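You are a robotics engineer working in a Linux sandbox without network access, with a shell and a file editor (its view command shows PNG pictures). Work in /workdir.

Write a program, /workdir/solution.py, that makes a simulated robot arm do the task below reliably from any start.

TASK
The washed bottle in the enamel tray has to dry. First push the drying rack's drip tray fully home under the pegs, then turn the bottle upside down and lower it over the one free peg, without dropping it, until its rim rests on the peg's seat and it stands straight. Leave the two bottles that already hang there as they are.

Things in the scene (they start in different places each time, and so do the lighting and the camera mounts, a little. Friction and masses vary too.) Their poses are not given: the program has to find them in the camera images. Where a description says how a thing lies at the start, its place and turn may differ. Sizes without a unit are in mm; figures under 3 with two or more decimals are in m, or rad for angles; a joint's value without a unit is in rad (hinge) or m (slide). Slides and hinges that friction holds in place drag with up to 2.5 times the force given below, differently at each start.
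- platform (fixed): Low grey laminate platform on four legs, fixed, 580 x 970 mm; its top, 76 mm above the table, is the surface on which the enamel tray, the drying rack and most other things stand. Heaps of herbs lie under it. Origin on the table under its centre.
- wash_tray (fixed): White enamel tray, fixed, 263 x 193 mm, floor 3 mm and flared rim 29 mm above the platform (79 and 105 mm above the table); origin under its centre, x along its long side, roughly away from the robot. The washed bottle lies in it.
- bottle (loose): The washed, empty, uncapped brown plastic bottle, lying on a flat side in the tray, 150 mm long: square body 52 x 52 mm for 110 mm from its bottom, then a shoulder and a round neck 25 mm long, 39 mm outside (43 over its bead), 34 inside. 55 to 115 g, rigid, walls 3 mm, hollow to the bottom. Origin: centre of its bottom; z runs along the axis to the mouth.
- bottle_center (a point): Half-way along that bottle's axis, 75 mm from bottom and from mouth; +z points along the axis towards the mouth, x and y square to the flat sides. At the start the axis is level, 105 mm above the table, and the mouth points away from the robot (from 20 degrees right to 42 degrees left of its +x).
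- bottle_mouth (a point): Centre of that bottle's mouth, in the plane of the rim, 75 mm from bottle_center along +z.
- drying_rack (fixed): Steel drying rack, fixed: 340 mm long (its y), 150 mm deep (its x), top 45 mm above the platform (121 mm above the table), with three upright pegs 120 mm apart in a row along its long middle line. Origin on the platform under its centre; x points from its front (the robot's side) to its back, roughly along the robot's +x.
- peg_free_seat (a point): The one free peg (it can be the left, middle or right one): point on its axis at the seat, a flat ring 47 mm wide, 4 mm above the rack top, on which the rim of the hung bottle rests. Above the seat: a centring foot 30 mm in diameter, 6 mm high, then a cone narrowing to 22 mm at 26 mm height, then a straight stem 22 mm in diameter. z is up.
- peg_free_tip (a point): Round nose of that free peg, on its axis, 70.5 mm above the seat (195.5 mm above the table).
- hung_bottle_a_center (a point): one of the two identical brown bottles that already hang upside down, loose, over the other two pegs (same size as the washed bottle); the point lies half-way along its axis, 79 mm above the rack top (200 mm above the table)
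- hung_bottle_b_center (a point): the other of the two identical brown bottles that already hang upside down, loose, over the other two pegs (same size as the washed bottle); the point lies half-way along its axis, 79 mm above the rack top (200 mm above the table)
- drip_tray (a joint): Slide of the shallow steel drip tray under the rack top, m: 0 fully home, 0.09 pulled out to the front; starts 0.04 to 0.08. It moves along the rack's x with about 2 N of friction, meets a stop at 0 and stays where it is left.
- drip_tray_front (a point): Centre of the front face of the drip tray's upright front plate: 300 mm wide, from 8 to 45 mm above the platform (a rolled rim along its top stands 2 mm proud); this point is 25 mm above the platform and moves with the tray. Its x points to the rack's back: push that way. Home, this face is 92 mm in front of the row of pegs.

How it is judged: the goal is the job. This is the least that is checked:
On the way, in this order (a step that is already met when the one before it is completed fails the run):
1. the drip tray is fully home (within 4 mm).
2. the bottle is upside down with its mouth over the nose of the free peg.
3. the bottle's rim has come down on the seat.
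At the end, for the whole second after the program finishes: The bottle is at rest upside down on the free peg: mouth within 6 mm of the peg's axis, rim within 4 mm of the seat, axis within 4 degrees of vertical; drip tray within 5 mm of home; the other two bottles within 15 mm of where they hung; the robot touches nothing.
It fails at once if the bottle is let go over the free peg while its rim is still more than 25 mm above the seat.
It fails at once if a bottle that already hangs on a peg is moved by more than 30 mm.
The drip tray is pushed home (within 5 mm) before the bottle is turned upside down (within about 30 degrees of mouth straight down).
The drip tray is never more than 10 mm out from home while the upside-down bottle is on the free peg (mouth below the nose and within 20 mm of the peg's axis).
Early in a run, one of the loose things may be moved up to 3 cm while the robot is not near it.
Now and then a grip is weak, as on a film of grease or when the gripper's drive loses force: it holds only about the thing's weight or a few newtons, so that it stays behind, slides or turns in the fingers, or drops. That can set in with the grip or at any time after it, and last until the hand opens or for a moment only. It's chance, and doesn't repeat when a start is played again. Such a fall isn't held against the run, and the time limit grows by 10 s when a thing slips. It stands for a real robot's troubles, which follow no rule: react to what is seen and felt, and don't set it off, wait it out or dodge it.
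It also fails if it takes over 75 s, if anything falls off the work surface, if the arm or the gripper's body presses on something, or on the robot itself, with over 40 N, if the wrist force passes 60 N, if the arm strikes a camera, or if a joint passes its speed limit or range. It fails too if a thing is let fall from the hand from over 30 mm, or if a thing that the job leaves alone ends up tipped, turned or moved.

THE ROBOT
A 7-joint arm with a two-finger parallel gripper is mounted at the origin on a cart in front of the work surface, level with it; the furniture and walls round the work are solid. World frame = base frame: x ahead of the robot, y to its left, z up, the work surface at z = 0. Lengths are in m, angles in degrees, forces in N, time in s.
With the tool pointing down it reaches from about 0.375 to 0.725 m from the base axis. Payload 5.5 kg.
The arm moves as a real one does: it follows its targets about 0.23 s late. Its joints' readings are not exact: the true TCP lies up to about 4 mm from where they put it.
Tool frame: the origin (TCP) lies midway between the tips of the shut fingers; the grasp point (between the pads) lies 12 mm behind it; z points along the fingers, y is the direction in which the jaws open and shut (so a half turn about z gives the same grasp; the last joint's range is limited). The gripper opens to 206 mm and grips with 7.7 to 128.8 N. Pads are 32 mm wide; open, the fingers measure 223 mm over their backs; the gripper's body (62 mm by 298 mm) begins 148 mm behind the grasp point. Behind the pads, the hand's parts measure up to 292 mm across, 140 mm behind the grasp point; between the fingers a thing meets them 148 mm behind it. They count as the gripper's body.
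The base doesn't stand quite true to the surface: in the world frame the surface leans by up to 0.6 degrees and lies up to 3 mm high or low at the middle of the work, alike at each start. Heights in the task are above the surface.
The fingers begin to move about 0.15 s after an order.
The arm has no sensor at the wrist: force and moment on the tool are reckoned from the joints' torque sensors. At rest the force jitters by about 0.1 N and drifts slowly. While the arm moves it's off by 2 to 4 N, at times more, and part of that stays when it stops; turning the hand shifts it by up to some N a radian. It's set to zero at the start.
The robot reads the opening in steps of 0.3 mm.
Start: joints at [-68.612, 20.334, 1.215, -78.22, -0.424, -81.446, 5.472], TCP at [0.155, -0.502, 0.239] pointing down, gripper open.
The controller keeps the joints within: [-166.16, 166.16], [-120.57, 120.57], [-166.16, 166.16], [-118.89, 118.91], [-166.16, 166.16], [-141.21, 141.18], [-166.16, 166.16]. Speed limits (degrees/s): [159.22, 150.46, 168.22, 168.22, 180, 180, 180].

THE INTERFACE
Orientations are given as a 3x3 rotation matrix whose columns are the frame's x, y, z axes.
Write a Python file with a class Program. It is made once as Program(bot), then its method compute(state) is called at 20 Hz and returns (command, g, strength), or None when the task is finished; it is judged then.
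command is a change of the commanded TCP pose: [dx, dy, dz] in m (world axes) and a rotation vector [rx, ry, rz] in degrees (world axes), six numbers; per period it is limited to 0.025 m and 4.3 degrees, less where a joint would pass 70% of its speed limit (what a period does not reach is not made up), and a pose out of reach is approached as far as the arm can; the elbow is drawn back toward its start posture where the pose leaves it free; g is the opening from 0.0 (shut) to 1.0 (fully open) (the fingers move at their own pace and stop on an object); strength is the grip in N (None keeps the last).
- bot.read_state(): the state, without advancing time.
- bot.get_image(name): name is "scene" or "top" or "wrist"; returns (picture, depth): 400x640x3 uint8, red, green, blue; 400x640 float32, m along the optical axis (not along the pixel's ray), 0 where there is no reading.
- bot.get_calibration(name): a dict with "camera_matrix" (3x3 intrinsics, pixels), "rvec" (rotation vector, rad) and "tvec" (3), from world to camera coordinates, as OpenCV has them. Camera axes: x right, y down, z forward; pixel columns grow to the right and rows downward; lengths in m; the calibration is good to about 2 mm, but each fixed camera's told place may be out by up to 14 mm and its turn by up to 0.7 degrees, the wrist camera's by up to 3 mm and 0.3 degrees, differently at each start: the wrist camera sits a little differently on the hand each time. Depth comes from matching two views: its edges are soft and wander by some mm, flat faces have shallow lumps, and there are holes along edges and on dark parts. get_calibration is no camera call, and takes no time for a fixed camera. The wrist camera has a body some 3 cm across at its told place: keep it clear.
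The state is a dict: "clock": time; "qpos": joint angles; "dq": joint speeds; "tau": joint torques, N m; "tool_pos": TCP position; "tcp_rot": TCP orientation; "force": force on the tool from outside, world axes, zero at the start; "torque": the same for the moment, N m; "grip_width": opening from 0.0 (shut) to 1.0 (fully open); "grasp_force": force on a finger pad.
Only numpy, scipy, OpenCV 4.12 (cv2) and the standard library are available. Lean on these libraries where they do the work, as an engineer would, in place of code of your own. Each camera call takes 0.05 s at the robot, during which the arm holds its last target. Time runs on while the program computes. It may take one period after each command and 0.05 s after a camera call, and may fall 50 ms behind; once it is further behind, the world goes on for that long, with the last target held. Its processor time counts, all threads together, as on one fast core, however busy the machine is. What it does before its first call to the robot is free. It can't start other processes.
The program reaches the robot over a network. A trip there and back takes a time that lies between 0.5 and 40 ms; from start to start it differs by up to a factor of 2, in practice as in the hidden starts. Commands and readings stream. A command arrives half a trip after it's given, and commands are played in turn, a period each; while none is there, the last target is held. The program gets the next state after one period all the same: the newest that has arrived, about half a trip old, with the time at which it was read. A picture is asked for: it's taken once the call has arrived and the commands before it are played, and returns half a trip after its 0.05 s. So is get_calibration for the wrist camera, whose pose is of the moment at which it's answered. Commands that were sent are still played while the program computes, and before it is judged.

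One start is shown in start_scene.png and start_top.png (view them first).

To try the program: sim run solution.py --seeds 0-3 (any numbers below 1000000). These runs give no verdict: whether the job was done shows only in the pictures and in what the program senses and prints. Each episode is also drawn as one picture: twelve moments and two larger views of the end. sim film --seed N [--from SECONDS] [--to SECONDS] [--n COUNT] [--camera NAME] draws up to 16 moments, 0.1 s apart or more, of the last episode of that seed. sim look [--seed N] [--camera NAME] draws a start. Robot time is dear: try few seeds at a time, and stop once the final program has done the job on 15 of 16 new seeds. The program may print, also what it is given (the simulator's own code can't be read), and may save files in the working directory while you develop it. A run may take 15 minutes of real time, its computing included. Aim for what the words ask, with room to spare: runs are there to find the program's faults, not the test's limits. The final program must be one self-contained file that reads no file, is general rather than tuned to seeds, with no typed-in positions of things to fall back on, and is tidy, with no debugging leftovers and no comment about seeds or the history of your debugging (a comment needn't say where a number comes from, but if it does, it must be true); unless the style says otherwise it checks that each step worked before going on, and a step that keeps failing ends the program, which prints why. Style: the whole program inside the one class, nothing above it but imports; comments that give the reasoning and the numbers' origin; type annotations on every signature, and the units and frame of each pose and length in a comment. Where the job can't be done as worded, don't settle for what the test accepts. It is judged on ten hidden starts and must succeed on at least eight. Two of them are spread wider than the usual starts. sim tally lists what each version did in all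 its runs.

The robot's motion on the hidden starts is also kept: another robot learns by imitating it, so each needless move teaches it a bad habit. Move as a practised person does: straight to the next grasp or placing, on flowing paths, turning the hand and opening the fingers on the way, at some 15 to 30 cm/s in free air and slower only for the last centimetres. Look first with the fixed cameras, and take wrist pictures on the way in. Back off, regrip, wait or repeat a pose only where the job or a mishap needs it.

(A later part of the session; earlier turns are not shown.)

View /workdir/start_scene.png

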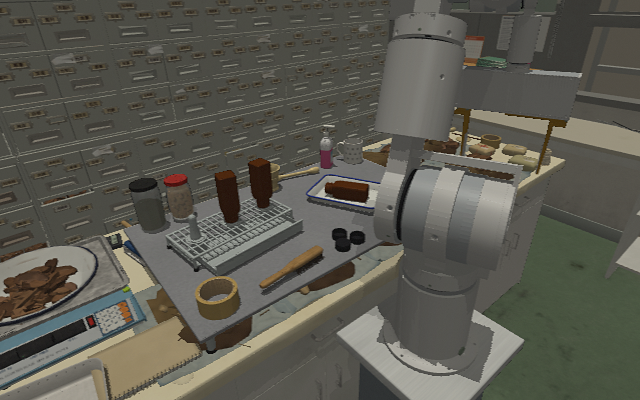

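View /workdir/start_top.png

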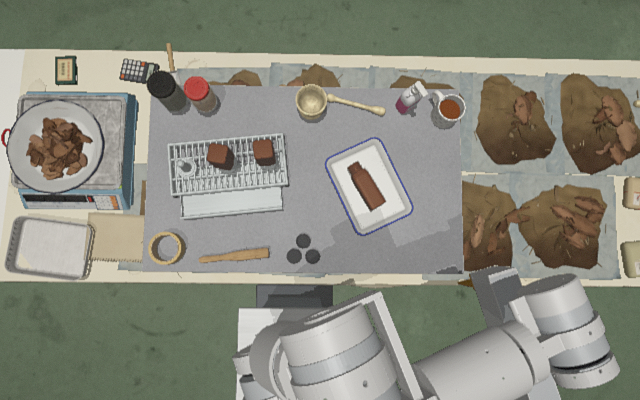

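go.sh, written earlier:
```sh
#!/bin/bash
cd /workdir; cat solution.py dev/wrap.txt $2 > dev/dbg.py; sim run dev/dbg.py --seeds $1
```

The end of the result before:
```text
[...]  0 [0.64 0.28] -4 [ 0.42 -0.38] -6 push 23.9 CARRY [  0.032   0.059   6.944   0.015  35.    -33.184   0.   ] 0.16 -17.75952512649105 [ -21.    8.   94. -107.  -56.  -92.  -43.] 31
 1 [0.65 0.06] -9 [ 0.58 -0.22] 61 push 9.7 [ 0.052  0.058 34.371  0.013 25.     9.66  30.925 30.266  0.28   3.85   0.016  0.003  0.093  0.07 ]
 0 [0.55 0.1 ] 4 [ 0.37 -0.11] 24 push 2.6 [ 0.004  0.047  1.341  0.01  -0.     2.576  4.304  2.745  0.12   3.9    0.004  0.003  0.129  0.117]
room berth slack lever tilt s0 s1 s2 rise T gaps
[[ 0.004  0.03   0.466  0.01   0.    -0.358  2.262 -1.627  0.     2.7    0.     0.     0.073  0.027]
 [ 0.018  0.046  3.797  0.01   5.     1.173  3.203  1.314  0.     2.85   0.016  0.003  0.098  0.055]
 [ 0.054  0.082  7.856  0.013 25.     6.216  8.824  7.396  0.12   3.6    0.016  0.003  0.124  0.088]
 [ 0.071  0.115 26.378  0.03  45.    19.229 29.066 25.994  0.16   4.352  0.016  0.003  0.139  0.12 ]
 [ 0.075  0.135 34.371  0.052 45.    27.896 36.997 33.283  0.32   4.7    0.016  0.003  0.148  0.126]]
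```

```bash
cd /workdir && wc -l solution.py && sed -n 1,420p solution.py
```

```bash
cd /workdir && sed -n 420,800p solution.py
```

```bash
cd /workdir && sed -n 800,1200p solution.py; cat dev/mc.py; cat dev/off.py; cat dev/wrap.txt; cat dev/go.sh
```

```text
1139 solution.py
from collections import deque
from typing import Any, Callable, Generator, NamedTuple, Optional

import cv2
import numpy as np
from scipy import ndimage, optimize, stats
from scipy.spatial.transform import Rotation


class Program:
    """Pushes the drip tray home, then hangs the washed bottle upside down on the free peg.

    The bottle is gripped by two flat sides with the fingers tilted towards its mouth, so the
    wrist camera sees mouth and peg in one picture and the errors of its mount cancel. The hand
    is 298 mm wide and the elbow cannot fold far, so tilt, place of grip and the side from which
    the hand comes to the peg are searched together, on a model of the arm, before the grasp.

    Units: m, rad, N, s. A pose is a 4x4 matrix, in the world frame unless its comment names another.
      hand:   the TCP; z along the fingers, y across the jaws, x towards the wrist camera's side.
      bottle: its centre; z towards the mouth, x and y square to the flat sides.
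      rack:   on the platform under the middle peg; x towards its back, y along the pegs, z up.
    "held" is always the bottle's pose in the hand frame, and "heading" the direction (rad, about
    world z, from +x) in which the fingers point, seen from above, while the bottle is hung.
    """

    Command = tuple[np.ndarray, float, float]
    Steps = Generator[Command, None, Any]
    Leg = tuple[np.ndarray, float]  # hand poses along a path, and the speed on it in m/s

    class Mishap(Exception):
        """A step did not work; the message says why."""

    class View(NamedTuple):
        """One picture, with everything that is needed to measure in it."""
        brown: np.ndarray  # mask of the pixels that have the bottles' colour
        solid: np.ndarray  # mask of the pixels that are not just behind an edge, where depth scatters
        depth: np.ndarray  # m along the optical axis, NaN where there is no reading
        points: np.ndarray  # m, world, per pixel
        camera: np.ndarray  # pose of the camera, world
        matrix: np.ndarray  # intrinsics, pixels
        hand: np.ndarray  # pose of the hand when the picture was taken, world

    class Plan(NamedTuple):
        """How the bottle is to be picked up."""
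        bottle: np.ndarray  # pose, world
        held: np.ndarray  # pose of the bottle, hand frame
        heading: Optional[float]  # rad; None if it must first be laid back in the tray

    PERIOD = 0.05  # s, of the 20 Hz loop
    UP = np.array([0.0, 0.0, 1.0])

    # Sizes in m, from the task's description.
    PLATFORM = 0.076  # its top, above the table
    SEAT = 0.049  # a peg's seat, above the platform
    PEG = 0.0705  # a peg's nose, above its seat
    PITCH = 0.120  # from peg to peg
    HOME = 0.092  # from the row of pegs to the drip tray's face when it is home
    BAR = 0.075  # from the row of pegs to the rack's front bar
    RIM = 0.002  # from the drip tray's face to the crest of its rim (measured in wrist pictures)
    LENGTH = 0.150  # bottle
    WIDTH = 0.052  # bottle
    STROKE = 0.206  # the gripper's full opening
    PAD = 0.016  # half a finger's width
    BODY = np.array([[[0, 0, 0], [WIDTH / 2, WIDTH / 2, LENGTH / 2]]])  # box round the bottle, its frame

    # The arm, fitted to logged joint angles and TCP poses: each joint's axis and the link that
    # follows it (m), both in that joint's frame, and the share of its way back to the start
    # posture that the controller draws each joint per period where the pose leaves it free.
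    AXES = np.array([[0, 0, 1], [0, 1, 0], [0, 0, 1], [0, -1, 0], [0, 0, 1], [0, -1, 0], [0, 0, 1.0]])
    LINKS = np.array([[0, 0.0998, 0.333], [0, 0, 0], [0, -0.0826, 0.4582], [0, 0, 0],
                      [0, -0.0638, 0.3654], [0, 0, 0], [0, 0, 0.4692]])
    ELBOW_PULL = np.array([0, 0.03, 0.03, 0.03, 0.03, 0.03, 0])
    # The controller's ranges (rad) less a margin. Joint 4's is small as the job needs its range,
    # joint 3's is large so that the elbow stays on top.
    RANGES = np.radians(np.array([166.16, 120.57, 166.16, 118.89, 166.16, 141.18, 166.16])
                        - [10, 10, 90, 1.5, 10, 10, 10])
    # rad/s; the controller cuts commands short at 70% of the speed limits, so plan for 55%.
    RATES = 0.55 * np.radians([159.22, 150.46, 168.22, 168.22, 180, 180, 180])

    FAST = 0.28  # m/s in free air
    TURN = np.radians(75)  # rad/s; a command may turn by 86 degrees/s
    # m/s towards a hard stop. Contacts measured about 10 N/mm and the arm runs on for its 0.23 s
    # of lag, so this presses with some 20 N at most.
    CREEP = 0.008
    # N. Many times what the bottle's 1.1 N need, yet if it meets something it slides in the
    # fingers before the wrist's 60 N are reached.
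    GRIP = 15.0
    OPEN = 0.082  # m between the jaws for a grasp: 15 mm to spare on each side
    HOVER = PEG + 0.012  # m, rim above seat for the last look: the nose is then in the wrist picture

    def __init__(self, bot: Any) -> None:
        rows, columns = np.mgrid[:400, :640]
        pixels = np.dstack([columns, rows, np.ones_like(rows)]).astype(np.float32)
        self.bot = bot
        self.state = bot.read_state()
        self.forces = deque([self.state["force"]] * 10, maxlen=10)  # N, world, the last 0.5 s
        self.rest = np.radians(self.state["qpos"])  # the start posture
        self.start = self.target = self._hand()  # hand poses: at the start, and as last commanded
        self.queue = np.empty((0, 4, 4))  # hand poses still to be commanded, one per period
        self.opening = self.STROKE  # m, as commanded

        # Per camera: intrinsics, each pixel's ray (camera frame) and its pose, which is in the
        # world for the top camera and in the hand frame for the wrist camera.
        self.matrices, self.rays, self.mounts = {}, {}, {}
        for name, carrier in (("top", np.eye(4)), ("wrist", self.start)):
            told = bot.get_calibration(name)
            self.matrices[name] = np.asarray(told["camera_matrix"], float)
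            self.rays[name] = cv2.transform(pixels, np.linalg.inv(self.matrices[name]))
            turn = Rotation.from_rotvec(np.ravel(told["rvec"])).as_matrix()
            self.mounts[name] = np.linalg.inv(self._pose(turn, np.ravel(told["tvec"])) @ carrier)

        # Filled in from the pictures.
        self.bounds = np.zeros((2, 2))  # m, world: least and greatest x and y of the platform
        self.rack = np.eye(4)  # pose
        self.free = 0  # the free peg: -1, 0 or 1 pitches along the rack's y
        self.front = 0.0  # m, x of the drip tray's face, rack frame
        self.clutter = np.empty((0, 3))  # m, world: points on the other things that stand about
        self.bed = np.eye(4)  # pose in which the bottle lay in the tray
        self.bottle = np.eye(4)  # pose in which it was last seen
        self.plan: Optional[Program.Plan] = None  # the pick that the hand is on its way to
        self.picked = np.eye(4)  # hand pose at the last grasp
        self.held: Optional[np.ndarray] = None  # None while the hand is empty
        self.steps = self._job()

    def compute(self, state: dict) -> Optional[Command]:
        """Gives this period's command, or None when the job is done or given up."""
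        self.state = state
        self.forces.append(state["force"])
        try:
            return next(self.steps, None)
        except self.Mishap as mishap:
            print(f"Stopped: {mishap}.")
            return None

    # ------------------------------------------------------------------ the job

    def _job(self) -> Steps:
        """The whole job, as a generator of commands."""
        self._survey()
        yield from self._persist(self._push_tray, 3, "the drip tray could not be pushed home")
        yield from self._persist(self._hang_bottle, 6, "the bottle could not be hung")
        print("Done: the drip tray is home and the bottle stands on the free peg.")

    def _persist(self, step: Callable[[], Steps], tries: int, failure: str) -> Steps:
        """Runs a step until it has worked, freeing the hand after each mishap."""
        for attempt in range(tries):
            try:
                if attempt:
                    yield from self._recover()
                yield from step()
                return
            except self.Mishap as mishap:
                print(f"At {self.state['clock']:.1f} s: {mishap}.")
                self.plan = None
        raise self.Mishap(f"{failure} in {tries} tries")

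    def _push_tray(self) -> Steps:
        """Pushes the tray to its stop with the shut fingers and checks it on the way to the bottle."""
        # The fingers come down 18 mm in front of the plate. The top camera may be off by as
        # much, so the wrist camera corrects the aim while they are still 16 cm from there.
        self.opening = 0.0
        ready = self._pushing_pose(self.front - 0.018)
        above = self._moved(ready, 0.05 * self.UP)
        self._go(self._route(self.target, above, 0.04 * self.UP, 0.16 * self.UP), self._line(above, ready, 0.15))
        while self._distance(self.target, ready) > 0.16:
            yield self._step()
        self._measure_tray(self._look("wrist"))
        ready = self._pushing_pose(self.front - 0.018)
        self._amend(ready, 10)
        yield self._step()

        inward = self.rack[:3, 0]
        near = self._pushing_pose(-self.HOME - 0.004)
        self._go(self._line(ready, near, 0.10), self._line(near, self._moved(near, 0.015 * inward), self.CREEP))
        # Sliding takes up to 5 N, so 7 N more near the expected place is the stop.
        while self._bump() @ inward > -7 or (near[:3, 3] - self.state["tool_pos"]) @ inward > 0.006:
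            if not len(self.queue):
                raise self.Mishap("the drip tray met no stop")
            yield self._step()
        self._halt(inward)

        clear = self._moved(self._end(), -0.018 * inward + 0.012 * self.UP)
        above = self._moved(clear, 0.07 * self.UP)
        self._go(self._line(self._end(), clear, 0.12), self._line(clear, above, 0.2))
        yield from self._wait(2)
        # The arm now hides nothing of the enamel tray, and the bottle may have been moved.
        try:
            view = self._look("top")
            self._head_for(self._find_bottle(view), view)
        except self.Mishap as mishap:
            print(f"No pick planned yet: {mishap}.")
        while len(self.queue) and self.state["tool_pos"][2] < above[2, 3] - 0.025:
            yield self._step()
        view = self._look("wrist")
        shift = self._measure_peg(view)
        if self.plan is not None:
            self.plan = self.plan._replace(bottle=self._moved(self.plan.bottle, shift))
            self._amend(self._moved(self._end(), shift), 20)
        bar = self._fit_ridge(view, -self.BAR - 0.008, -self.BAR + 0.015)[0]
        self.front = self._fit_ridge(view, bar - 0.11, bar - 0.007)[0] - self.RIM - bar - self.BAR
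        self.note("front", self.front, bar)
        if self.front < -self.HOME - 0.003:
            raise self.Mishap("the drip tray is still out")

    def _hang_bottle(self) -> Steps:
        """One try at getting the bottle from wherever it is onto the peg."""
        if self.plan is None:
            yield from self._search()
        if self.plan is None:  # it slid out over the peg and has settled on the seat
            return
        yield from self._pick()
        heading = self.plan.heading
        if heading is None:
            yield from self._lay_down(self.bed @ np.linalg.inv(self.held))
            raise self.Mishap("the bottle had to be laid back in the tray for a better grasp")
        heading = yield from self._carry(heading)
        for _ in range(3):
            heading = yield from self._align(heading)
            if (yield from self._lower(heading)):
                break
            # It is caught on the peg, or has slid down in the fingers; the next look tells.
            yield from self._settle()
        else:
            raise self.Mishap("the bottle keeps stopping short of the seat")
        yield from self._let_go()
        view = self._look("wrist")
        bottle, share = self._fit_bottle(view, self._near(view, self.bottle, 0.02), self.bottle)
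        self.note("end", self._mouth(bottle) - self._seat(), bottle[:3, 2], share)
        if share < 0.6 or not self._is_hung(bottle):
            raise self.Mishap("the bottle was not seen standing straight on its seat")

    def _head_for(self, bottle: np.ndarray, view: View) -> None:
        """Plans the pick of the bottle (pose, world) and queues the way there."""
        self.bottle = bottle
        plan = self._choose_grasp(bottle, view)
        grasp = plan.bottle @ np.linalg.inv(plan.held)
        before = self._backed(grasp)
        self._go(self._route(self._end(), before, 0.10 * self.UP, -0.15 * grasp[:3, 2]),
                 self._line(before, grasp, 0.13))
        self.plan = plan

    def _pick(self) -> Steps:
        """Follows the queued way to the bottle, corrects it by a wrist picture, and grips."""
        bottle = self.plan.bottle
        self.opening = self.OPEN
        aimed = self._end()
        while self._distance(self.target, aimed) > 0.13:
            yield self._step()
        view = self._look("wrist")
        blobs = self._blobs(self._near(view, bottle, 0.05), 800, 1)
        # From so close the two ends cannot be mistaken: a poor fit is tried again end for end.
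        seen, share = self._best_fit(view, blobs, [bottle, bottle @ np.diag([1, -1, -1, 1])], 0.82)
        self.note("refit", seen[:3, 3] - bottle[:3, 3], seen[:3, 2], bottle[:3, 2], share)
        if share < 0.7:
            raise self.Mishap("the bottle is not where it was")
        self.bottle = self._levelled(view, seen)
        grasp = self.bottle @ np.linalg.inv(self.plan.held)
        if self._distance(grasp, aimed) < 0.018 and self._angle(grasp, aimed) < np.radians(12):
            self._amend(grasp, 7)
        else:  # too far off to be blended in before the fingertips come down beside the bottle
            self._halt()
            self._head_for(self.bottle, view)
        yield from self._finish()
        yield from self._wait(2)  # with the fingers' own 0.15 s, the arm's lag
        # The arm would creep down its last millimetres and press the gripped bottle on the floor.
        self._halt(-self.UP)
        self.queue[:, 2, 3] += 0.001
        self.opening = 0.0
        for _ in range(12):
            yield self._step()
            if self.state["grasp_force"] > 0.5 * self.GRIP:
                break
        else:
            raise self.Mishap("the grip did not take up its force")
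        if abs(self._width() - self.WIDTH) > 0.004:
            raise self.Mishap(f"the fingers shut to {1000 * self._width():.0f} mm, not on the flat sides")
        # The jaws have centred the bottle and squared it to themselves.
        self.picked = self._hand()
        centre = self._local(self.picked, self.bottle[:3, 3])
        self.held = self._pose(self.plan.held[:3, :3], centre * [1, 0, 1])

    def _carry(self, heading: float) -> Steps:
        """Turns the bottle over on the way to the peg, watching it for slips. Returns the heading."""
        # Something that lies on the rack is first lifted clear of the pegs.
        lift = 0.10 if self.bottle[2, 3] > self.rack[2, 3] + 0.06 else 0.03
        self._go_over_peg(heading, lift)
        while len(self.queue) and self.state["tool_pos"][2] < self.picked[2, 3] + 0.015:
            yield self._step()
        if self._see_held(self._look("wrist")) or self.state["grasp_force"] < 0.5 * self.GRIP:
            # Still low, where a new grip costs little and a fall would do no harm.
            raise self.Mishap("the grip gave way as the bottle was lifted")
        while len(self.queue) > 30:
            yield from self._wait(min(22, len(self.queue) - 16))
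            if self._see_held(self._look("wrist")):
                heading = self._adapt(heading)
            else:
                self._amend(self._hanging_pose(heading, self.HOVER), 12)
        yield from self._finish()
        return heading

    def _adapt(self, heading: float) -> float:
        """Aims anew after the bottle has moved in the fingers. Returns the heading."""
        hover = self._hanging_pose(heading, self.HOVER)
        room = self._hand_clearance(self._hanging_pose(heading, 0)[None], self.WIDTH, self._neighbours())[0]
        if self._angle(hover, self._end()) < np.radians(6) and room > 0.005:
            self._amend(hover, 8)
            return heading
        self._halt()
        heading = self._choose_heading(self.target[None], np.radians(self.state["qpos"])[None], self.held[None])[1]
        self._go_over_peg(heading, 0.02)
        return heading

    def _go_over_peg(self, heading: float, lift: float) -> None:
        """Queues the way to just above the peg's nose, beginning with a straight lift (m)."""
        hover = self._hanging_pose(heading, self.HOVER)
        lifted, above = self._moved(self._end(), lift * self.UP), self._moved(hover, 0.025 * self.UP)
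        self._go(self._line(self._end(), lifted, 0.15),
                 self._route(lifted, above, 0.14 * self.UP, 0.06 * self.UP),
                 self._line(above, hover, 0.08))

    def _align(self, heading: float) -> Steps:
        """Measures mouth and peg in one picture until they are in line. Returns the heading."""
        for _ in range(4):
            view = self._look("wrist")
            self._see_held(view)
            yield self._step()
            if self._mouth(self.bottle)[2] > self._seat()[2] + 0.045:  # or the neck hides the peg
                self._measure_peg(view)
            offset = self._mouth(self.bottle) - self._seat()
            self.note("align", offset, self.bottle[:3, 2])
            # The 34 mm mouth passes the 22 mm stem by 6 mm; that much is taken out on the way down.
            if np.hypot(*offset[:2]) < 0.007 and self._lean(self.bottle) < np.radians(5):
                return heading
            yield from self._settle()
            heading = self._adapt(heading)
            yield from self._finish()
            yield from self._wait(3)
        raise self.Mishap("the mouth could not be brought in line with the peg")

    def _lower(self, heading: float) -> Steps:
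        """Lowers the bottle over the peg until something is felt. Returns whether that is the seat."""
        height = min(self.HOVER, (self._mouth(self._end() @ self.held) - self._seat())[2])  # m, rim above seat
        self._amend(self._hanging_pose(heading, height), 5)
        near = self._hanging_pose(heading, min(height, 0.005))
        self._go(self._line(self._end(), near, 0.075),
                 self._line(near, self._hanging_pose(heading, -0.006), self.CREEP))
        while len(self.queue) and self._bump()[2] < 5:
            yield self._step()
        self._halt(-self.UP)
        self.bottle = self._hand() @ self.held
        self.note("rim", self._mouth(self.bottle) - self._seat())
        return self._mouth(self.bottle)[2] < self._seat()[2] + 0.005

    def _let_go(self) -> Steps:
        """Opens as far as the neighbours allow and draws the fingers off in their own plane."""
        room = self._hand_clearance(self.target[None], self.WIDTH, self._neighbours())[0]
        self.held = None
        self.opening = self.WIDTH + 2 * np.clip(room / 2, 0.003, 0.012)
        yield from self._open()
        away = self._moved(self._end(), 0.065 * self.UP - 0.05 * self.target[:3, 2])
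        self._go(self._line(self._end(), away, 0.2))
        yield from self._finish()
        yield from self._wait(2)

    # ------------------------------------------------------------------ after a mishap

    def _recover(self) -> Steps:
        """Stops, lays down what is held, and lifts the empty hand clear."""
        self.queue = self.queue[:1]  # at most the step that eases off a contact
        yield from self._settle()
        if self.held is not None:
            yield from self._lay_down(self.picked)
        if self.opening < self._width() - 0.01:  # the jaws are pressing on something
            self.opening = self._width() + 0.02
            yield from self._open()
        # Low enough to stay close, high enough for the wrist camera to see what lies below.
        on_rack = (np.abs(self._local(self.rack, self.target[:3, 3])[:2]) < [0.08, 0.19]).all()
        rise = self.rack[2, 3] + (0.23 if on_rack else 0.13) - self.target[2, 3]
        if not on_rack:
            self.opening = max(self.opening, self.OPEN)
        if rise > 0.01:
            clear = self._moved(self.target, rise * self.UP - 0.4 * rise * self.target[:3, 2] * [1, 1, 0])
            self._go(self._line(self.target, clear, 0.2))
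            yield from self._finish()

    def _lay_down(self, goal: np.ndarray) -> Steps:
        """Puts the bottle down with the hand at the goal (pose, world), or where it meets the floor."""
        # If it has turned in the fingers one end touches early, and it swings level on the way.
        bottle = goal @ self.held
        lowest = bottle[2, 3] - np.abs(bottle[2, :3]) @ self.BODY[0, 1]
        touch = self._moved(goal, (max(self.bed[2, 3] - self.WIDTH / 2 - lowest, 0) + 0.01) * self.UP)
        if self._distance(self.target, goal) < 0.15 and self._angle(self.target, goal) < np.radians(30):
            legs = [self._line(self.target, touch, 0.15)]
        else:
            lift = max(0.03, self._seat()[2] + self.HOVER - self._mouth(self.target @ self.held)[2])
            lifted = self._moved(self.target, lift * self.UP)
            above = self._moved(touch, 0.03 * self.UP)
            legs = [self._line(self.target, lifted, 0.1), self._route(lifted, above, 0.1 * self.UP, 0.15 * self.UP),
                    self._line(above, touch, 0.12)]
        self._go(*legs, self._line(touch, goal, 0.04))
        while len(self.queue) and (self._bump()[2] < 8 or self.state["tool_pos"][2] > touch[2, 3] + 0.01):
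            yield self._step()
        if len(self.queue):
            self._halt(-self.UP)
        yield from self._wait(2)
        self.bottle, self.held = self._hand() @ self.held, None
        self.opening = self.OPEN
        yield from self._open()

    def _search(self) -> Steps:
        """Finds the bottle and, unless it is hung already, heads for it.

        It looks from here, then from above where it was last seen, then with the arm out of the way.
        """
        bearing = np.arctan2(self.bottle[1, 3], self.bottle[0, 3])
        turn = Rotation.from_euler("z", bearing).as_matrix() * [1, -1, -1]
        lookout = self._pose(turn, 0.52 * turn[:, 0] + 0.36 * self.UP)  # mid-reach, above the hung bottles
        self.opening = self.OPEN  # shut fingers would hide it
        yield from self._open()
        for place in (None, lookout, self.start):
```

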